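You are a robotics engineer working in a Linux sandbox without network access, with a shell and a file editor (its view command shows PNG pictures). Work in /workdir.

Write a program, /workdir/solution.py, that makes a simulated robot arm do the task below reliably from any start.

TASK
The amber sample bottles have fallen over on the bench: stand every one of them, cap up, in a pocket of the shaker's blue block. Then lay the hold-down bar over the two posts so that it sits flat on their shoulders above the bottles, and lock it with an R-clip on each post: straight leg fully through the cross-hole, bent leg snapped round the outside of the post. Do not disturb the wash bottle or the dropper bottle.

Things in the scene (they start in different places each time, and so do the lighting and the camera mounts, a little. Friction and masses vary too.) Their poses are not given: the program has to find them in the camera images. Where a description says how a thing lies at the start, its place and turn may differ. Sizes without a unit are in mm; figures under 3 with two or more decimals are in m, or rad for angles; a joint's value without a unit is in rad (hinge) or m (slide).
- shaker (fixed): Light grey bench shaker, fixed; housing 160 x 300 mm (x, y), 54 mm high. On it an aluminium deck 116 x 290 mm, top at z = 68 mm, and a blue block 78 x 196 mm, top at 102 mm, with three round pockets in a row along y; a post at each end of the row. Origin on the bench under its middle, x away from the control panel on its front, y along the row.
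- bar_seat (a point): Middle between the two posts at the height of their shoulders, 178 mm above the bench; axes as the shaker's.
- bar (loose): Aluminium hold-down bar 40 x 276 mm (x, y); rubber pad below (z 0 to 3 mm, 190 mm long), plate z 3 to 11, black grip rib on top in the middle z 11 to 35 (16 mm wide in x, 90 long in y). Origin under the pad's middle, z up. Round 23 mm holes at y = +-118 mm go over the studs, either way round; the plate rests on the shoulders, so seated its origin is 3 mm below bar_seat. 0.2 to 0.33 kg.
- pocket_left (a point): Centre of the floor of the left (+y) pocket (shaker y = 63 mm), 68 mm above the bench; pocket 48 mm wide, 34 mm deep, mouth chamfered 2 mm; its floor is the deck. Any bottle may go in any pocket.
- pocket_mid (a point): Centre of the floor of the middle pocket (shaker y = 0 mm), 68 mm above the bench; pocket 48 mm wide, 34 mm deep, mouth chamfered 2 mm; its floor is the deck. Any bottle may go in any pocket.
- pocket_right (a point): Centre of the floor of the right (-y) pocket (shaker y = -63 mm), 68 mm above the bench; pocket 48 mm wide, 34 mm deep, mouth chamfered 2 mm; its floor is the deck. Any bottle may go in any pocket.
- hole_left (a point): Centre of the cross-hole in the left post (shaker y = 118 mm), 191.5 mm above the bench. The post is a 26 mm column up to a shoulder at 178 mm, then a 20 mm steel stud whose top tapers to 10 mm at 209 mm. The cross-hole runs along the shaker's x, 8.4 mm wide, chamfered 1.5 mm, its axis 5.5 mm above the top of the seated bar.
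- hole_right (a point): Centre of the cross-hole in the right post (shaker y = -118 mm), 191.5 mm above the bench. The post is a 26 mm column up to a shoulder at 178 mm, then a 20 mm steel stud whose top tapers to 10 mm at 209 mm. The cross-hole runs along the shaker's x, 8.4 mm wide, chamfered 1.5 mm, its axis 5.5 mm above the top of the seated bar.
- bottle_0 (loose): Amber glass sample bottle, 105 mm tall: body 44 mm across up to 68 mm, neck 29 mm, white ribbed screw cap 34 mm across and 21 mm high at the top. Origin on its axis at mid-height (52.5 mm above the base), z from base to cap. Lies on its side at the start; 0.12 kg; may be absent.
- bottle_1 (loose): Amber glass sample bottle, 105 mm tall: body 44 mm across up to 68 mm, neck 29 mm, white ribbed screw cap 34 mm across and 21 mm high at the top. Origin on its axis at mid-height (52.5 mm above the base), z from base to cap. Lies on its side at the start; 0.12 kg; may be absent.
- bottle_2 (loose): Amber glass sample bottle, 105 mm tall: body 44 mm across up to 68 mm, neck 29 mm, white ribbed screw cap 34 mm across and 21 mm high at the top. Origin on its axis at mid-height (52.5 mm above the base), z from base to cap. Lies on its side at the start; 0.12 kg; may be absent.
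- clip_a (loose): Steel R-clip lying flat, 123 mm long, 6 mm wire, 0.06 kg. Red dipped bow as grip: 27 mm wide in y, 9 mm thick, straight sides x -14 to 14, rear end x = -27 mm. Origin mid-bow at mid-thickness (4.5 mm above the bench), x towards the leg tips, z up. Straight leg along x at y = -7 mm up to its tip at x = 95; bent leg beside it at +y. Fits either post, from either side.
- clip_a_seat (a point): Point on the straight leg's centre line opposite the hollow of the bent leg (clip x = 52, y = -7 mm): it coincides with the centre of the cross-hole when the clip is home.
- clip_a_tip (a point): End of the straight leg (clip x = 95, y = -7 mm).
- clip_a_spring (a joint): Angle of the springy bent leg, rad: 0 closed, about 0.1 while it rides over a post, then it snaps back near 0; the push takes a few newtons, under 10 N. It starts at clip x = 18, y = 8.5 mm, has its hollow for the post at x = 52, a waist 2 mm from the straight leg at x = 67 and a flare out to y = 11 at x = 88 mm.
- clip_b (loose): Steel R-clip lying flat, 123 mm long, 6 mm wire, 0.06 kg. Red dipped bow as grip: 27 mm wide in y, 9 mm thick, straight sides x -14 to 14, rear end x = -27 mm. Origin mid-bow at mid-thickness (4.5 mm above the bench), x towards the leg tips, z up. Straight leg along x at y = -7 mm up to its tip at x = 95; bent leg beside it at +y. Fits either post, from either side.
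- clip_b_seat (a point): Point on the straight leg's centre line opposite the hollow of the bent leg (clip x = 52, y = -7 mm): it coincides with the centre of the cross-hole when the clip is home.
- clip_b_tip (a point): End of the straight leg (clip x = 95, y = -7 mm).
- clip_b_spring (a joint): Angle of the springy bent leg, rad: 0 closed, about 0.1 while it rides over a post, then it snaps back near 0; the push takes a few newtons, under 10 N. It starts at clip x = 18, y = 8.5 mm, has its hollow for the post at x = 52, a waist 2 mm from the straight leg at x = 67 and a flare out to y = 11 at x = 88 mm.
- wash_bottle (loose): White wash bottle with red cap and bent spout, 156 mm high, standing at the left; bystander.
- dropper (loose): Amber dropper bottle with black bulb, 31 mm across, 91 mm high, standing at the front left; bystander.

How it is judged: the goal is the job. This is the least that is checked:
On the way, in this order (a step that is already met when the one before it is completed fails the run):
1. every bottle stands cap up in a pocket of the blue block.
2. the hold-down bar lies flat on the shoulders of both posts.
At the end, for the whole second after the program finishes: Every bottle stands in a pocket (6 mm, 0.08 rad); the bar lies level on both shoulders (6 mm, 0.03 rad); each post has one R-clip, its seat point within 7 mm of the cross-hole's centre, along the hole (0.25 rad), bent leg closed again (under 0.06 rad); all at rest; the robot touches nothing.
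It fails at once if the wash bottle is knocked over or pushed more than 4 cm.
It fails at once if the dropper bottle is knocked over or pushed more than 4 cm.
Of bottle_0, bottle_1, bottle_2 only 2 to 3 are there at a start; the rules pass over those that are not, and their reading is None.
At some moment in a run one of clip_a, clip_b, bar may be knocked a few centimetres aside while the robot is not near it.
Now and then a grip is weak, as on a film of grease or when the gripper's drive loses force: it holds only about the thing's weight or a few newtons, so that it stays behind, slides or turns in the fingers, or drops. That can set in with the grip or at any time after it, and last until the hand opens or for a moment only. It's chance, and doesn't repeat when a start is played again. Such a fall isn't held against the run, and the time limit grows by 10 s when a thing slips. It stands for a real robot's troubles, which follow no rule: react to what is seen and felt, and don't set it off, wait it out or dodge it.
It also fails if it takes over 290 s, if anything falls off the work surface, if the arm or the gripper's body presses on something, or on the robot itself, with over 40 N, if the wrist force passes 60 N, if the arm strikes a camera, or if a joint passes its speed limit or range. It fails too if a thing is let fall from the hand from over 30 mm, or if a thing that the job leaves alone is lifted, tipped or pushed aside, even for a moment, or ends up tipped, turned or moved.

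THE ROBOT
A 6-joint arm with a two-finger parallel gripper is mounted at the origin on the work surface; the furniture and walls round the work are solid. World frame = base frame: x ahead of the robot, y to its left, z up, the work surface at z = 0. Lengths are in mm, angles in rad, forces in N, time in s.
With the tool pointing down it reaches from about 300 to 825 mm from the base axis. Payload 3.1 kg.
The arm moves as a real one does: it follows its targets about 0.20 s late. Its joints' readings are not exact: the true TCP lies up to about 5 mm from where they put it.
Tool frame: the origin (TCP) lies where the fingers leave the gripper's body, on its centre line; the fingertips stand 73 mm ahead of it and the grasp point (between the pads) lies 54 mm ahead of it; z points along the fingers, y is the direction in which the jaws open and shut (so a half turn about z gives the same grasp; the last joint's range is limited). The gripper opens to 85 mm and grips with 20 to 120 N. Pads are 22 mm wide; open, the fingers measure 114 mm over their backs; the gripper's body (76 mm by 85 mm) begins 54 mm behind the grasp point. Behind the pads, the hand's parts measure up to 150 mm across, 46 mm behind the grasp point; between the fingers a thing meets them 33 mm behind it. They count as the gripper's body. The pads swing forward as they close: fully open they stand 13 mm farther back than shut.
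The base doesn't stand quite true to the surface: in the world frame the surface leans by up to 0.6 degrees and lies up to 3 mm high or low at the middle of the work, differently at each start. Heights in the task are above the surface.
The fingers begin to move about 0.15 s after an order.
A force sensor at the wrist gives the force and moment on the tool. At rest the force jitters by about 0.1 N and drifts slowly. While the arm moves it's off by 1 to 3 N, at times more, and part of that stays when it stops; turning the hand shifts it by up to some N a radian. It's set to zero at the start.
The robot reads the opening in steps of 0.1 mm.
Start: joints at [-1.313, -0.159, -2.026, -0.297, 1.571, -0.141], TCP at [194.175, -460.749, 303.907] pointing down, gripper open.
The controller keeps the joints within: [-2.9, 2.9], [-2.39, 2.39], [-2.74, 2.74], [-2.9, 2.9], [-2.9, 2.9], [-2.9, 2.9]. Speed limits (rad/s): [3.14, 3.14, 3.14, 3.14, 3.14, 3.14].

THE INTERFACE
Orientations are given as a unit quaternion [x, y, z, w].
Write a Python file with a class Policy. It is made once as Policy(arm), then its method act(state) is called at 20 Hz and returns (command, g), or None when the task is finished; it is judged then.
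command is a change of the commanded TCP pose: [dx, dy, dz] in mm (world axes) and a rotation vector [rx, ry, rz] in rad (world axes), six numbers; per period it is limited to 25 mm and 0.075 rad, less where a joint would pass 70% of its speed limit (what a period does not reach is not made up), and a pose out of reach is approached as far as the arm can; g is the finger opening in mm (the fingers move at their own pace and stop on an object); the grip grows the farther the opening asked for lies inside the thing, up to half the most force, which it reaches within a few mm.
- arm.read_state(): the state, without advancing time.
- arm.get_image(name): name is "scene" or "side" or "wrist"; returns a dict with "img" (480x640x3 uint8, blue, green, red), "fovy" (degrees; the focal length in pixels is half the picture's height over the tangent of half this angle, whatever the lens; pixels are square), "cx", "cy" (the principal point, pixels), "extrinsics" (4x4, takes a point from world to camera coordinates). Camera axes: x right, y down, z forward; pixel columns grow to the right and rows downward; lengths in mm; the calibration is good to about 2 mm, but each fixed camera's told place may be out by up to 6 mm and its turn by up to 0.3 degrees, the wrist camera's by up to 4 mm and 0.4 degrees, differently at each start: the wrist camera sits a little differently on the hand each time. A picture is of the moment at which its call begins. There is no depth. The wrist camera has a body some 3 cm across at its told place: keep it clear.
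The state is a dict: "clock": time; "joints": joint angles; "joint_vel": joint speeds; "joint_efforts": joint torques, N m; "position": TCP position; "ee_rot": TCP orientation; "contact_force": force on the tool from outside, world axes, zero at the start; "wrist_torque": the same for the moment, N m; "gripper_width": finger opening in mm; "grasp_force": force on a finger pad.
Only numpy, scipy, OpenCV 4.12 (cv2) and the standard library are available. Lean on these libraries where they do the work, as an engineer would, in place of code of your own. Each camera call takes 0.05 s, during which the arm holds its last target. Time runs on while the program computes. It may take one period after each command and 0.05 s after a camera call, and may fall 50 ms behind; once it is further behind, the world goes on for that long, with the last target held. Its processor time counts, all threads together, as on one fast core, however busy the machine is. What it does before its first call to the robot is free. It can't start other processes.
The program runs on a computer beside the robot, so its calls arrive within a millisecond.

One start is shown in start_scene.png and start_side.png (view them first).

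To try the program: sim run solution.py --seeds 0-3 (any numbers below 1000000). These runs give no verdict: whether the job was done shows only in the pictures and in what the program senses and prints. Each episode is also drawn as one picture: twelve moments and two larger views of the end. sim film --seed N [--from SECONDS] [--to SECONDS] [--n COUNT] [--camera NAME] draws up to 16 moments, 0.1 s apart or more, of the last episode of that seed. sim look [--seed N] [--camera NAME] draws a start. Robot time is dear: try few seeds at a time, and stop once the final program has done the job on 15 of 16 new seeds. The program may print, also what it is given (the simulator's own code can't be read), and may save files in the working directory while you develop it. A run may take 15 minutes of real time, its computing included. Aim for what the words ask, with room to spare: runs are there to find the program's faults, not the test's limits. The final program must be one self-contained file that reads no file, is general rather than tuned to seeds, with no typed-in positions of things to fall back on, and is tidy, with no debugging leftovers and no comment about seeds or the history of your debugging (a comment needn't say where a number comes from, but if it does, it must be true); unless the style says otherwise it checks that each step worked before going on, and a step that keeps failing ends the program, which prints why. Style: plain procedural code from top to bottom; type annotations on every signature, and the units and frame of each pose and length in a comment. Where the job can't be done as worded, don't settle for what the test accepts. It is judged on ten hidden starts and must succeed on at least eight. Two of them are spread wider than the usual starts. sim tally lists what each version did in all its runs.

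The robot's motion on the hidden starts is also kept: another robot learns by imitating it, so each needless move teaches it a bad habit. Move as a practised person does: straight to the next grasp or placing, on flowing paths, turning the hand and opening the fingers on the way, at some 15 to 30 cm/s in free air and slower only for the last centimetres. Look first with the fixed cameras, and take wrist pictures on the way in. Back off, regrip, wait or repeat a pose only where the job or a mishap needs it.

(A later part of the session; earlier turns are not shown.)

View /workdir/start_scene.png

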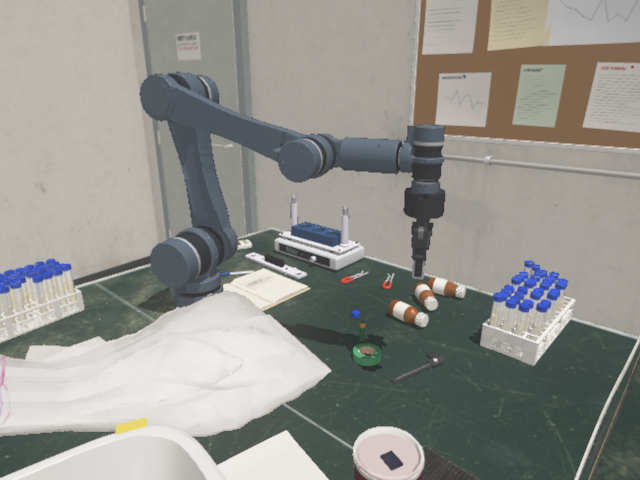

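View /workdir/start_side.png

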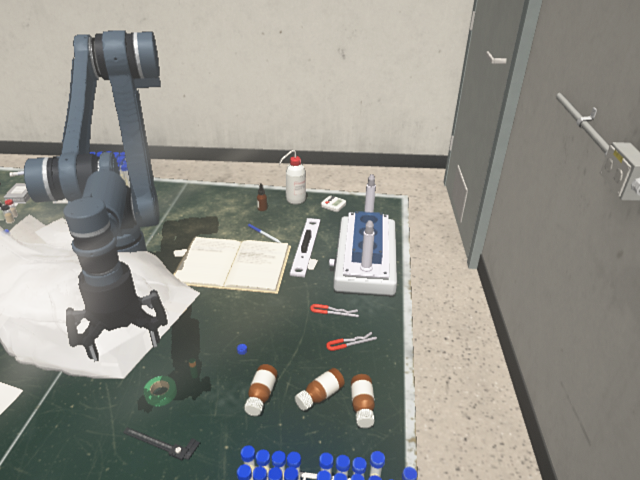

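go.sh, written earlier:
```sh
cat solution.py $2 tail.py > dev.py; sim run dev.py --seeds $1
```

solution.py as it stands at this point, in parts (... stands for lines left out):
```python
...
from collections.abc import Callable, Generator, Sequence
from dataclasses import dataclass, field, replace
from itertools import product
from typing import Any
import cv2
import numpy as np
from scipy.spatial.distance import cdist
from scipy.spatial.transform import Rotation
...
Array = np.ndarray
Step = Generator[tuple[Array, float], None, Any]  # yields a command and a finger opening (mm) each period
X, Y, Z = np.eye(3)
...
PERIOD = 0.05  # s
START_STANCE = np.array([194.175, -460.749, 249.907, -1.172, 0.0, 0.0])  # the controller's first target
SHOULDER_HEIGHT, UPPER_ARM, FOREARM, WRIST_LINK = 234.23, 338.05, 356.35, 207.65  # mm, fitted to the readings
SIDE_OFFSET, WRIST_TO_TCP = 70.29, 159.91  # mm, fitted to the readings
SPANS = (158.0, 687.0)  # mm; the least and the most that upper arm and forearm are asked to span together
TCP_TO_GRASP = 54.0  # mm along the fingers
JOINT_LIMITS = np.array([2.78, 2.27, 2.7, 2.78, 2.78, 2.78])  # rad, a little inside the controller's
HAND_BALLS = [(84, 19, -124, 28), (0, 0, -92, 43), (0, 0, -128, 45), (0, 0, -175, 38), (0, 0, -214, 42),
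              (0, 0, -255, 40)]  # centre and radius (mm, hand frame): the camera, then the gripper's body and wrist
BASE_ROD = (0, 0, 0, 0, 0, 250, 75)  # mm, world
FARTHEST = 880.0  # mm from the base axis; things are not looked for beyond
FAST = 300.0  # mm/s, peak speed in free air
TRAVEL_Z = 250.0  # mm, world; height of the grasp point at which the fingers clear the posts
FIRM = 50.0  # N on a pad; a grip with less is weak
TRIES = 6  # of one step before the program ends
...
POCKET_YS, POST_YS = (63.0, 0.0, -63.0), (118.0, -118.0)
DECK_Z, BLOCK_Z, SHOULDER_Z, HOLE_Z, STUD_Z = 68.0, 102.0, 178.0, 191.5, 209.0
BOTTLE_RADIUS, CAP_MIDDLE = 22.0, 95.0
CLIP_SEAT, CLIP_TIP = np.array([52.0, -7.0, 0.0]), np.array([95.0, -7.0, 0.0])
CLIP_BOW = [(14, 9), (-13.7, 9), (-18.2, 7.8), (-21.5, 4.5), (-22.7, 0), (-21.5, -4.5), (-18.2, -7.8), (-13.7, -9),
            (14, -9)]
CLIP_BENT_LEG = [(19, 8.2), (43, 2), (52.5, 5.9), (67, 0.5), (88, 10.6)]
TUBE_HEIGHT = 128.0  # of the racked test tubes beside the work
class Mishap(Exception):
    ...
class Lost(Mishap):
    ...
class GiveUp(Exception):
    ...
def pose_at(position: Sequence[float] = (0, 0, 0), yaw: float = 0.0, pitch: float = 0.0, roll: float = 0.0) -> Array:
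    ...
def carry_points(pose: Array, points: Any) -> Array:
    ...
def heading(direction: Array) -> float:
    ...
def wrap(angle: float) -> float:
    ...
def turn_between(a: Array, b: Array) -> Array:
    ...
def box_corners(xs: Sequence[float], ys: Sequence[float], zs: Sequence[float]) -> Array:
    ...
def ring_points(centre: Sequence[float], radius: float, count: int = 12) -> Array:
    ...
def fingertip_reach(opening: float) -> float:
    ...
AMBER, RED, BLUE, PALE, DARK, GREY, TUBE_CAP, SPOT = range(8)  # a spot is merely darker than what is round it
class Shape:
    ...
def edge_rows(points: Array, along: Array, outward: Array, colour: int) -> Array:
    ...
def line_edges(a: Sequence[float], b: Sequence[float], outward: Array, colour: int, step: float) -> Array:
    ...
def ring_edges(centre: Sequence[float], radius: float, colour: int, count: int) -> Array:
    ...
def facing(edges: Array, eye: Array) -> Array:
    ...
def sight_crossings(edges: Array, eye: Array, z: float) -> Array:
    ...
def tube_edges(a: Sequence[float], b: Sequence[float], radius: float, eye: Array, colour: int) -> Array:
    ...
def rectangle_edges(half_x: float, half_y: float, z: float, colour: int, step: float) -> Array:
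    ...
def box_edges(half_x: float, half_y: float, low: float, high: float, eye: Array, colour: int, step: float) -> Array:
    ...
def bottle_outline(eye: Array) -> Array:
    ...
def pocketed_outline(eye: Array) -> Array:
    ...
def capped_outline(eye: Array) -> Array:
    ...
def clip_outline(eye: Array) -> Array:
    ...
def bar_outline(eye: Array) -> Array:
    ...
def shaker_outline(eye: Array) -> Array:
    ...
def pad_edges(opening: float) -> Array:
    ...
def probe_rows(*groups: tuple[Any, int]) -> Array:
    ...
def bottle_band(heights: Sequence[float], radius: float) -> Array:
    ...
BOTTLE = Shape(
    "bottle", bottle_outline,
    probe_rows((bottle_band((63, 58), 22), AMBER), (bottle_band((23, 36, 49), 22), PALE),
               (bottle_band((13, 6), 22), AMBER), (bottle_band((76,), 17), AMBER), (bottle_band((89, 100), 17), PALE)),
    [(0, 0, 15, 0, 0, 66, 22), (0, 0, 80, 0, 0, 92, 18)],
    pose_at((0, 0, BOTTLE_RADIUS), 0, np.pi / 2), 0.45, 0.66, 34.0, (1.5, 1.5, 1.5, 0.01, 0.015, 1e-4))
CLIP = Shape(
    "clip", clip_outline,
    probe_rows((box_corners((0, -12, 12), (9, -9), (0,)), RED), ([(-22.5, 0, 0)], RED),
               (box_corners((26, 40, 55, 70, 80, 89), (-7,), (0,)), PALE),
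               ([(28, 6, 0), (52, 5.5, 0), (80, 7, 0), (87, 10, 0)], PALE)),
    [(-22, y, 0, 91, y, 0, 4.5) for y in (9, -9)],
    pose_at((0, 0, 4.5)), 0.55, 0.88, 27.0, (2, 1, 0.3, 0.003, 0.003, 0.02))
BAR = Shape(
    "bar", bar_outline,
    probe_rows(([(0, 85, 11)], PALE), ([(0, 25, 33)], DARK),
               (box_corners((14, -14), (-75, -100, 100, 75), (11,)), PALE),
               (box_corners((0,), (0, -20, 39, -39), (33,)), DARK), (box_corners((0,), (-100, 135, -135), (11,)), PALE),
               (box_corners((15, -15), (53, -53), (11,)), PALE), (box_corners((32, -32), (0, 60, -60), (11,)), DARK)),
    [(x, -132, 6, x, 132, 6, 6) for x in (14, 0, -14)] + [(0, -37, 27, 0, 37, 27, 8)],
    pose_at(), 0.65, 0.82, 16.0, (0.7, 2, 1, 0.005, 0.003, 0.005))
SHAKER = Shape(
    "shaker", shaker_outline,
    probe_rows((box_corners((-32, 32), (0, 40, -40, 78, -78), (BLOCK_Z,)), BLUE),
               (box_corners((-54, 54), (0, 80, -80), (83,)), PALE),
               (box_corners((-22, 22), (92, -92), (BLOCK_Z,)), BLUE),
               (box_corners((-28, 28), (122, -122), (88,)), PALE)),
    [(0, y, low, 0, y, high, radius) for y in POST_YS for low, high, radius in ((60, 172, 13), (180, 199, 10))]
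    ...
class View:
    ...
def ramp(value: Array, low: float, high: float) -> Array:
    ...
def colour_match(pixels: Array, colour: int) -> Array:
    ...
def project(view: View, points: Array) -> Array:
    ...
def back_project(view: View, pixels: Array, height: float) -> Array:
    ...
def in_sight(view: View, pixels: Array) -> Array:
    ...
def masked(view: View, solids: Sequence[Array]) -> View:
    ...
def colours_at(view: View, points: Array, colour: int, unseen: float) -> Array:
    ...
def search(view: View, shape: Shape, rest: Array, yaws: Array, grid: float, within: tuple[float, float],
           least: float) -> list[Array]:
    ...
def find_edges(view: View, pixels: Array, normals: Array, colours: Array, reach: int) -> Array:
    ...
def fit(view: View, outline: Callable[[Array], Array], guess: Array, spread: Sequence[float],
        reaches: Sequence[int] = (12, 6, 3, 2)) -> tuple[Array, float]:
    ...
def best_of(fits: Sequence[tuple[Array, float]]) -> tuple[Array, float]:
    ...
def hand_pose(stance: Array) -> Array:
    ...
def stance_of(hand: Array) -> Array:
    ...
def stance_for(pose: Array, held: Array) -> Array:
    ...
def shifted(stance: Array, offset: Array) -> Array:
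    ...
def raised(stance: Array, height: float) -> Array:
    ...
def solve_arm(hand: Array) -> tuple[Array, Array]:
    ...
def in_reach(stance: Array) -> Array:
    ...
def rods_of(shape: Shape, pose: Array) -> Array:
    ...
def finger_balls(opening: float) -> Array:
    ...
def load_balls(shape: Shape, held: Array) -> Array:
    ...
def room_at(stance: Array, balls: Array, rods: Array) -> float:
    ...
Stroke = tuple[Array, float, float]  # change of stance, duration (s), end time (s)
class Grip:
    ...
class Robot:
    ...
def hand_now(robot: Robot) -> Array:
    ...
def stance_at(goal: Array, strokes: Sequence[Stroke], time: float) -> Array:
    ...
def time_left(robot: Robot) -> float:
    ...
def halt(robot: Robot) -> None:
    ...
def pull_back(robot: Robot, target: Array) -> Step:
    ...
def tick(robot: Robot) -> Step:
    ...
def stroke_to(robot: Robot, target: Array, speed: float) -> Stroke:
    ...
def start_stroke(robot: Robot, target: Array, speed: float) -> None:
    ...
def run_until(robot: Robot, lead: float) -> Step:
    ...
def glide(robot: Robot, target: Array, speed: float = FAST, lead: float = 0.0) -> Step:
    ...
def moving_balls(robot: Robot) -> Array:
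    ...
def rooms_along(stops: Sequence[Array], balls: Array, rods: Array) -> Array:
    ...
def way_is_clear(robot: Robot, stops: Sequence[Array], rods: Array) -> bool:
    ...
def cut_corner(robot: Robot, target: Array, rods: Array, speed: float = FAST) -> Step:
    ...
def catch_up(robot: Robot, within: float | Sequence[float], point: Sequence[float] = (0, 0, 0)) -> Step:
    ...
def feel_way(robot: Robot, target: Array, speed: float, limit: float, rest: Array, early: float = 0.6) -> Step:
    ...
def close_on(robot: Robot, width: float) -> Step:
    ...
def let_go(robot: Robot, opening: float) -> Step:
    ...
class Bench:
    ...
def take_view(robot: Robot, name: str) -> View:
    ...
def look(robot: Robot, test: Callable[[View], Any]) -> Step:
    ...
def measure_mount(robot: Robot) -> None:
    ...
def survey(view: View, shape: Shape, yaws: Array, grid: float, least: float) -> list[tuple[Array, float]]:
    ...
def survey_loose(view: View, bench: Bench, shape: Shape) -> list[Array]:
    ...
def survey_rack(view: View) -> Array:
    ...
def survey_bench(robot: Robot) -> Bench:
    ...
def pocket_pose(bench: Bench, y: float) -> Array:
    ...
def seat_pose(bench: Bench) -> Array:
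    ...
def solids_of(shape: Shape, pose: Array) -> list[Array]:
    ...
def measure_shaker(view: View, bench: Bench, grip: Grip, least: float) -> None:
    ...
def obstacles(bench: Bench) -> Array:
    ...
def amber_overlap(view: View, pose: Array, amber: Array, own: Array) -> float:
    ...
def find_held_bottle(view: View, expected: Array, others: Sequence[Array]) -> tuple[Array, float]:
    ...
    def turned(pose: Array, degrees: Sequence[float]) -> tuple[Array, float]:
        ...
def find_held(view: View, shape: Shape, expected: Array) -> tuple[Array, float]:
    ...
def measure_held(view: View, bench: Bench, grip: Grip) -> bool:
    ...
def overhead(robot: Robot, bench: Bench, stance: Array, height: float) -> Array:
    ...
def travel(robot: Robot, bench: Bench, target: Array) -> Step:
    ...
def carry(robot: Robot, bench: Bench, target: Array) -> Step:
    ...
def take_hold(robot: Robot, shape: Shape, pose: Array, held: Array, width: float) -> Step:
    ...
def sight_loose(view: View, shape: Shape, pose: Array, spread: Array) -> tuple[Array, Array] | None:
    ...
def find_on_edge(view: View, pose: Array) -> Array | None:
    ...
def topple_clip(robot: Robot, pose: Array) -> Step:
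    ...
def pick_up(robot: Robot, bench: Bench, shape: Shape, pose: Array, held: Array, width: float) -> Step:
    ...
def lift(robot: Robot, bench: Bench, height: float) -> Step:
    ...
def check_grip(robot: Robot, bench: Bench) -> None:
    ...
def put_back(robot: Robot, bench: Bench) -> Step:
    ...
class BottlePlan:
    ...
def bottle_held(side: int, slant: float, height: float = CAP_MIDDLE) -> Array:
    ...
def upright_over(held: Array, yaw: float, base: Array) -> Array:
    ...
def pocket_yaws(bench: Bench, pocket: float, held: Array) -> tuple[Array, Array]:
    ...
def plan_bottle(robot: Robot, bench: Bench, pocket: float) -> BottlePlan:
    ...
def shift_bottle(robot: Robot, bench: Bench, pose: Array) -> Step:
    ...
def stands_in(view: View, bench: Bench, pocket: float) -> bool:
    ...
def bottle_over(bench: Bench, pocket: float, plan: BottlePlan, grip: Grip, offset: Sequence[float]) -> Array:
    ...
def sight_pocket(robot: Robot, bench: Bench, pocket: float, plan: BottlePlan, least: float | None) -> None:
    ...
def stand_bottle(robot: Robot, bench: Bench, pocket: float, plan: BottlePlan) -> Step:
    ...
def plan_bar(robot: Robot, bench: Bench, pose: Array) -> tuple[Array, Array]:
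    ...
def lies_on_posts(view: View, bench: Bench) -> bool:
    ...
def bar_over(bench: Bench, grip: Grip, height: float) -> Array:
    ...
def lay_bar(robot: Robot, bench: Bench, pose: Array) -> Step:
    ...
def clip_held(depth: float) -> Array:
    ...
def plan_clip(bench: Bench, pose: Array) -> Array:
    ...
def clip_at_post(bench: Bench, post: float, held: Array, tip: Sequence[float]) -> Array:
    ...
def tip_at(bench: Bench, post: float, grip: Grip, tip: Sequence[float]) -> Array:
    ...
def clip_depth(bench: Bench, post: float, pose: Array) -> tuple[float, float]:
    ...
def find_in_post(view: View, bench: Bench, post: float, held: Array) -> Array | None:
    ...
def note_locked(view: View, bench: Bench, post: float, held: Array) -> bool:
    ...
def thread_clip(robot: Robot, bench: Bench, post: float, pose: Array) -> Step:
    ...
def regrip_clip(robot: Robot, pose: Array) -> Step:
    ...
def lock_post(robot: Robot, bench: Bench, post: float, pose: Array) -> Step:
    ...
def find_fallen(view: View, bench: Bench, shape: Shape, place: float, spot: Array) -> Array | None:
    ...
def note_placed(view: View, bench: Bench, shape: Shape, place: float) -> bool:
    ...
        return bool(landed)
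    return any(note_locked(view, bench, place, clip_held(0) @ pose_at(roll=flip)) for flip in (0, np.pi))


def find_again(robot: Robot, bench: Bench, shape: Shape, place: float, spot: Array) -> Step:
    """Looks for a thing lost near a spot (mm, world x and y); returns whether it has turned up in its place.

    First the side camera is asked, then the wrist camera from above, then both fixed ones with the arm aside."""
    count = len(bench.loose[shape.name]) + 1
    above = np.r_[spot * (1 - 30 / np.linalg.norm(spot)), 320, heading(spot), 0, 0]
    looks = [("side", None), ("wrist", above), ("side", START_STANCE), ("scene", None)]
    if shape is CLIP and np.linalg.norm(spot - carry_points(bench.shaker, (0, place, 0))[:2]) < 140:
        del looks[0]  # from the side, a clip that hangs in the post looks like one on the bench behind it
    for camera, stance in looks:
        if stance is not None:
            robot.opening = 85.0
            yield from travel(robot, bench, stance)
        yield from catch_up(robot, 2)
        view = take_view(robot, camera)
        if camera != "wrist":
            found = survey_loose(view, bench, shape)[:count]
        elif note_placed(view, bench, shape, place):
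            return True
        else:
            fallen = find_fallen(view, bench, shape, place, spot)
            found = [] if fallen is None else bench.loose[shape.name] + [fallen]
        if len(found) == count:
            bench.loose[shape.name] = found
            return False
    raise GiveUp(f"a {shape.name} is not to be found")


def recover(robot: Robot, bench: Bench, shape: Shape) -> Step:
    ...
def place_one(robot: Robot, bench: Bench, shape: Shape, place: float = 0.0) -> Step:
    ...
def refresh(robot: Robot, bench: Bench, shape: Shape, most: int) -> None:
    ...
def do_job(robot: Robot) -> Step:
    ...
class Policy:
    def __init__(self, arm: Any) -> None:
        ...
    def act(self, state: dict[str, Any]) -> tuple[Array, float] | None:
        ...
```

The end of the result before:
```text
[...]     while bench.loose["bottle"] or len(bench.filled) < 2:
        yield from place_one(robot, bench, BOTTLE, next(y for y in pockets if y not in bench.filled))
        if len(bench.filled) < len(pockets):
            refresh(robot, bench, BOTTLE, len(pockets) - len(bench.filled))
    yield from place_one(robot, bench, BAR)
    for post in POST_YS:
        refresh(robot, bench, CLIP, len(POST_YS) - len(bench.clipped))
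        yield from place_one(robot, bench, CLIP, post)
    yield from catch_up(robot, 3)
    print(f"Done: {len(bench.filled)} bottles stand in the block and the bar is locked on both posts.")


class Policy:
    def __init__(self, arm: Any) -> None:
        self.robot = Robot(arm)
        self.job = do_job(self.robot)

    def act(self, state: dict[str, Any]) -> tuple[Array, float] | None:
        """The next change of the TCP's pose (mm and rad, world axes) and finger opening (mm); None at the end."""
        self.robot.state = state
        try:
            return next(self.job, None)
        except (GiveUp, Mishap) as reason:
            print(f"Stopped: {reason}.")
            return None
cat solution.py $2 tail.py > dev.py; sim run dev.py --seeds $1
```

```bash
cd /workdir && python3 - <<'E'
s=open('solution.py').read()
s=s.replace("First the side camera is asked, then the wrist camera from above, then both fixed ones with the arm aside.","As a rule the side camera is asked first, then the wrist camera from above, then both fixed ones, arm aside.")
open('solution.py','w').write(s)
E
awk 'length>120' solution.py; md5sum solution.py; sim run solution.py --seeds 100-103
```

```text
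b9ecf3ae09ae83ad77c088dc70e3b675  solution.py
seed 100: ran (56.38 s, 0.23 s of it while the program computed)
  peaks (forces smoothed over 0.04 s; joint_speed as a share of its limit): {'wrist_N': 9.42, 'joint_speed': 0.6}
  printed:
    At 3.3 s the grip on the bottle is weak.
    Done: 3 bottles stand in the block and the bar is locked on both posts.
seed 101: ran (46.66 s, 0.21 s of it while the program computed)
  peaks (forces smoothed over 0.04 s; joint_speed as a share of its limit): {'wrist_N': 12.87, 'joint_speed': 0.6}
  printed:
    At 21.1 s the grip on the bar is weak.
    Done: 2 bottles stand in the block and the bar is locked on both posts.
seed 102: ran (53.67 s, 0.52 s of it while the program computed)
  peaks (forces smoothed over 0.04 s; joint_speed as a share of its limit): {'wrist_N': 13.57, 'joint_speed': 0.46}
  printed:
    At 4.6 s the grip on the bottle is weak.
    At 23.8 s the bar is not where it was seen.
    At 26.1 s the bar is not where it was seen.
    At 28.3 s the bar is not where it was seen.
    Done: 2 bottles stand in the block and the bar is locked on both posts.
seed 103: ran (49.07 s, 0.57 s of it while the program computed)
  peaks (forces smoothed over 0.04 s; joint_speed as a share of its limit): {'wrist_N': 6.18, 'joint_speed': 0.53}
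  printed:
    At 24.3 s the bottle has slipped in the fingers.
    At 28.4 s the bottle has slipped in the fingers.
    At 32.7 s the bottle has slipped in the fingers.
    At 36.9 s the bottle has slipped in the fingers.
    At 41.1 s the bottle has slipped in the fingers.
    At 45.3 s the bottle has slipped in the fingers.
    Stopped: 6 tries to place a bottle have failed.
seed 100 drawn, picture: /workdir/pics/film_53_100.png
seed 101 drawn, picture: /workdir/pics/film_53_101.png
seed 102 drawn, picture: /workdir/pics/film_53_102.png
seed 103 drawn, picture: /workdir/pics/film_53_103.png
4 run
```

View /workdir/pics/film_53_103.png

View /workdir/pics/film_53_102.png

```bash
cd /workdir && cat tail.py rep.py
```

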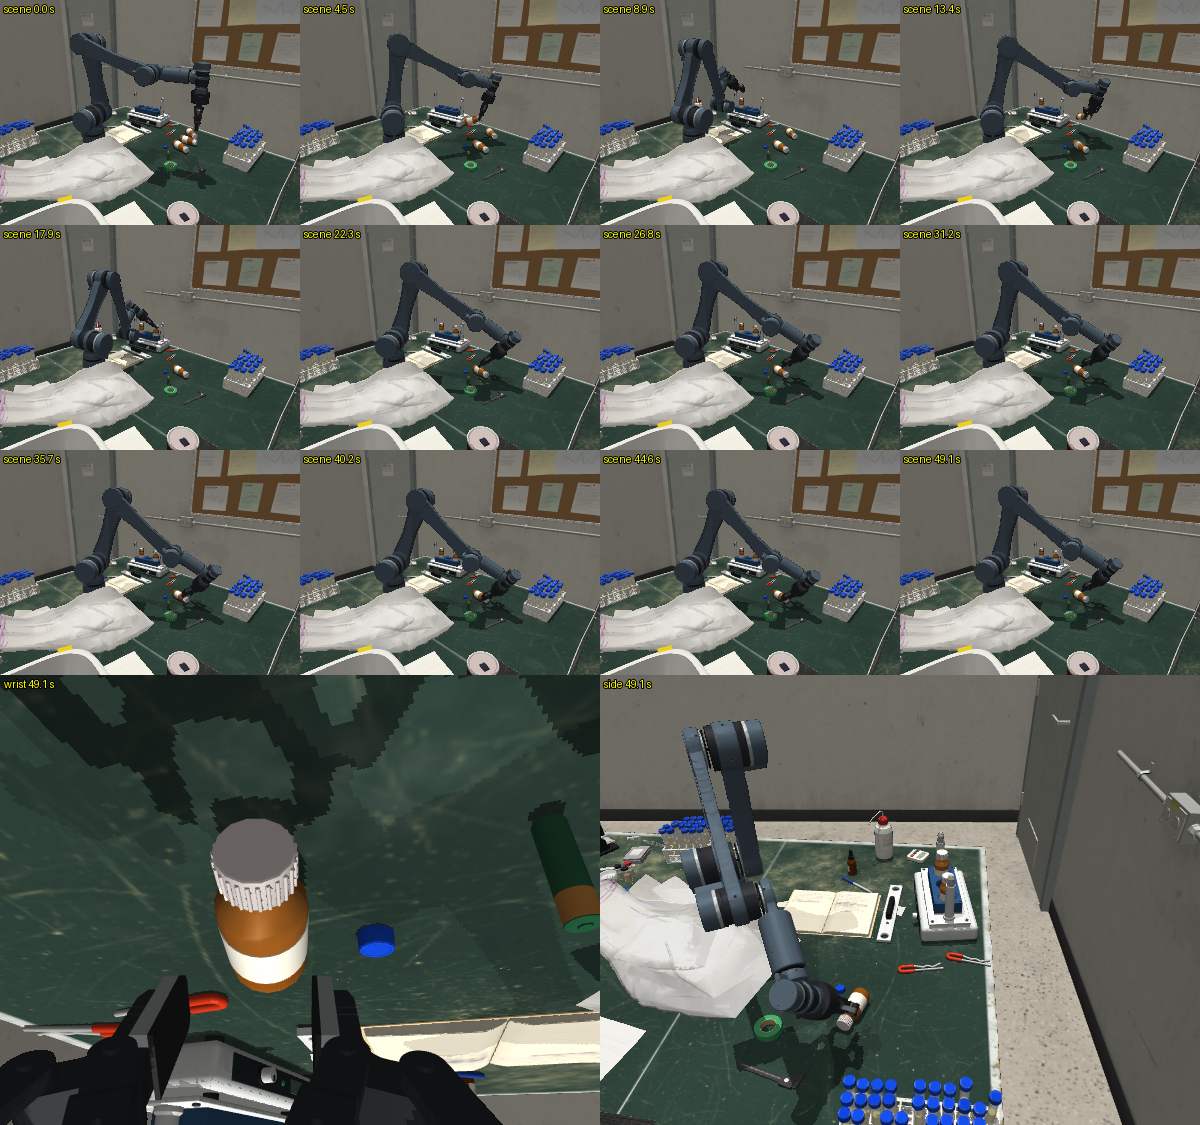

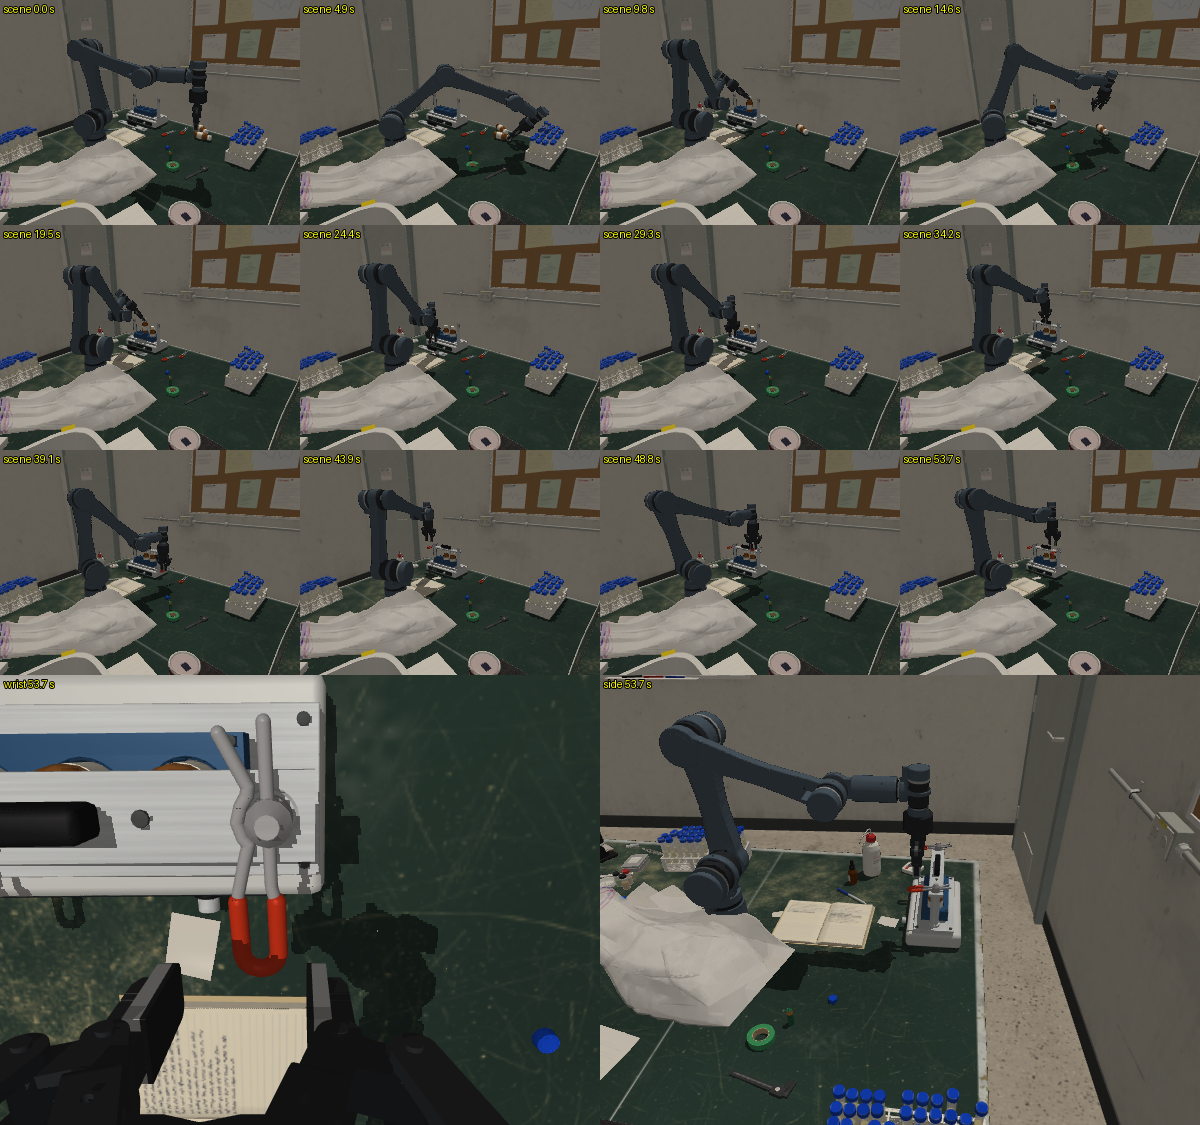

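```text

# ---- dev instrumentation
import pickle as _pk, sys as _sys, hashlib as _h, traceback as _tb, time as _t
_L={'views':[],'fits':[],'st':[]}
_fit,_tv,_P=fit,take_view,Policy
def _who():
    f=_sys._getframe(2);n=[]
    while f and len(n)<3:
        if f.f_code.co_name[0]!='<': n.append(f.f_code.co_name)
        f=f.f_back
    return '/'.join(n)
def _sh(p): 
    return np.r_[p[:3,3],np.degrees(Rotation.from_matrix(p[:3,:3]).as_euler('ZYX'))].round(1).tolist()
def take_view(robot,name):
    v=_tv(robot,name); _L['views'].append((robot.state['clock'],name,_who(),v.image,v.lens,v.camera,v.hand,robot.state['gripper_width']))
    if name=='side' and 'id' not in _L: _L['id']=_h.md5(v.camera.tobytes()).hexdigest()[:5]; print('ID',_L['id'])
    return v
def fit(view,outline,guess,spread,reaches=(12,6,3,2)):
    p,q=_fit(view,outline,guess,spread,reaches)
    _L['fits'].append((len(_L['views'])-1,outline.__name__,_who(),guess,p,q,np.packbits(view.hidden),np.array(spread),reaches))
    return p,q
_mh,_fhb=measure_held,find_held_bottle
def find_held_bottle(view,expected,o):
    p,q=_fhb(view,expected,o); _L['fits'].append((len(_L['views'])-1,'bottle_outline','OVERLAP held',expected,p,q,np.packbits(view.hidden),None,None)); return p,q
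_ob=obstacles
def obstacles(bench):
    r=_ob(bench)
    if _sys._getframe(1).f_code.co_name not in ('pocket_yaws','plan_bottle'): _L.setdefault('rods',[]).append((len(_L['st']),r))
    return r
class Policy(_P):
    def act(self,state):
        try: r=super().act(state)
        except Exception: _tb.print_exc(file=_sys.stdout); r=None
        g=self.job;n=[]
        while g is not None and getattr(g,'gi_frame',None): n.append(f'{g.gi_code.co_name}:{g.gi_frame.f_lineno}'); g=g.gi_yieldfrom
        _L['st'].append((state,self.robot.stance.copy(),self.robot.opening,n[2:-1])); _L.setdefault('grip',[]).append(self.robot.grip and (self.robot.grip.shape.name,self.robot.grip.held))
        if r is None or ((state['clock']>280 or np.linalg.norm(state['contact_force'])>27) and 'd' not in _L): _L['d']=1; _pk.dump(_L,open(f"d/r{_L['id']}.pkl",'wb'))
        return r
_P2=Policy
class Policy(_P2):
    n={};t0=None;until=-1
    def act(self,state):
        r=super().act(state);g=self.robot.grip;t=state['clock']
        if 'DROPS' not in globals() or r is None: return r
        if g and self.t0 is None:
            self.t0=t;k=g.shape.name;self.n[k]=self.n.get(k,0)+1;self.when=DROPS.get(_L.get('id'),{}).get((k,self.n[k]));self.w=g.shape.width
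        if not g: self.t0=None
        if g and self.when and t-self.t0>self.when: self.when=None;self.until=t+.25;print(f'TEST DROP {g.shape.name} at {t:.1f}',hand_now(self.robot)[:3,3].round())
        return (r[0],self.w+3) if t<self.until else r
from dbg import *
import solution as S, sys, warnings
warnings.simplefilter('ignore')
L=pickle.load(open(f'd/r{sys.argv[1]}.pkl','rb'))
def V(i):
    t,n,w,img,lens,cam,hand,wd=L['views'][i]; return S.View(img,lens,cam,np.zeros((480,640),np.uint8),hand)
if __name__=='__main__':
  mode=sys.argv[2]; t0,t1=(float(a) for a in sys.argv[3:5]) if len(sys.argv)>3 else (0,999)
  if 'f' in mode:
    for i,o,w,g,p,q,*_ in L['fits']:
        t=L['views'][i][0]
        if t0<=t<=t1 and 'survey' not in w and 'mount' not in w:
            h=np.linalg.inv(L["views"][i][6])
            print(f'{t:.2f} v{i} {o[:6]} {w[:30]} q={q:.2f}',show(h@p if 'held' in w else p).round(1),'d',show(np.linalg.inv(g)@p).round(1))
  if 'c' in mode:
    out=[]
    for k,(s,st,op,n) in enumerate(L['st']):
        rods=[r for j,r in L['rods'] if j<=k]
        if not rods: continue
        H=np.eye(4);H[:3,:3]=R.from_quat(s['ee_rot']).as_matrix();H[:3,3]=s['position']+54*H[:3,2]
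        b=S.finger_balls(s['gripper_width']);g=L['grip'][k]
        if g and not any('feel' in x or 'let_go' in x for x in n):
            ld=S.rods_of(getattr(S,g[0].upper()),g[1]); b=np.vstack([b,np.linspace(ld[:,[0,1,2,6]],ld[:,3:],14).reshape(-1,4)])
        out.append((n[-3:][0].split(':')[0] if n else '',S.room_at(S.stance_of(H),b,rods[-1]),s['clock'],n))
    import itertools
    for key,g in itertools.groupby(out,key=lambda o:o[1]<9):
        if key: g=list(g);m=min(g,key=lambda o:o[1]);print(f'{g[0][2]:.1f}-{g[-1][2]:.1f} room {m[1]:.0f} at {m[2]:.1f}',m[3])
  if 's' in mode:
    for s,st,op,n in L['st']:
        if t0<=s['clock']<=t1:
            Rm=R.from_quat(s['ee_rot']).as_matrix();p=s['position']+54*Rm[:,2]
            print(f"{s['clock']:.2f}",p.round(1),(st[:3]-p).round(1),'F',s['contact_force'].round(1),f"w{s['gripper_width']:.1f} g{s['grasp_force']:.0f}",' '.join(n[-2:]))
  if 'i' in mode:
    ims=[]
    for i,vw in enumerate(L['views']):
        if t0<=vw[0]<=t1:
            v=V(i);fs=[f for f in L['fits'] if f[0]==i and hasattr(S,f[1])]
            if fs: v.hidden=np.unpackbits(fs[-1][6]).reshape(480,640)
            im=v.image.copy(); cv2.drawContours(im,cv2.findContours(v.hidden,cv2.RETR_LIST,cv2.CHAIN_APPROX_SIMPLE)[0],-1,(160,0,160))
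            for f in fs: draw(S,v,getattr(S,f[1]),f[4],1,(0,255,0) if f[5]>.45 else (0,255,255),im)
            cv2.putText(im,f'{i} {vw[0]:.1f} {vw[2][:25]}',(5,470),0,.6,(0,255,255),2);ims.append(im)
    cv2.imwrite('a.png',grid(ims,3 if len(ims)<10 else 4))
```

```bash
cd /workdir && bash go.sh 102-103 | grep -v -e printed -e drawn
```

```text
seed 102: ran (53.85 s, 0.8 s of it while the program computed)
  peaks (forces smoothed over 0.04 s; joint_speed as a share of its limit): {'wrist_N': 13.41, 'joint_speed': 0.55}
    ID a3c8d
    At 21.7 s the bar is not where it was seen.
    At 23.9 s the bar is not where it was seen.
    At 26.2 s the bar is not where it was seen.
    At 28.4 s the bar is not where it was seen.
    Done: 2 bottles stand in the block and the bar is locked on both posts.
seed 103: ran (71.38 s, 0.48 s of it while the program computed)
  peaks (forces smoothed over 0.04 s; joint_speed as a share of its limit): {'wrist_N': 16.77, 'joint_speed': 0.58}
    ID 43893
    At 13.1 s the grip on the bottle is weak.
    At 27.9 s the bottle has slipped in the fingers.
    At 32.2 s the bottle has slipped in the fingers.
    At 40.0 s the bottle caught on the pocket's mouth.
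    At 40.8 s the bottle caught on the pocket's mouth.
    At 54.4 s the grip on the clip is weak.
    Done: 3 bottles stand in the block and the bar is locked on both posts.
2 run
```

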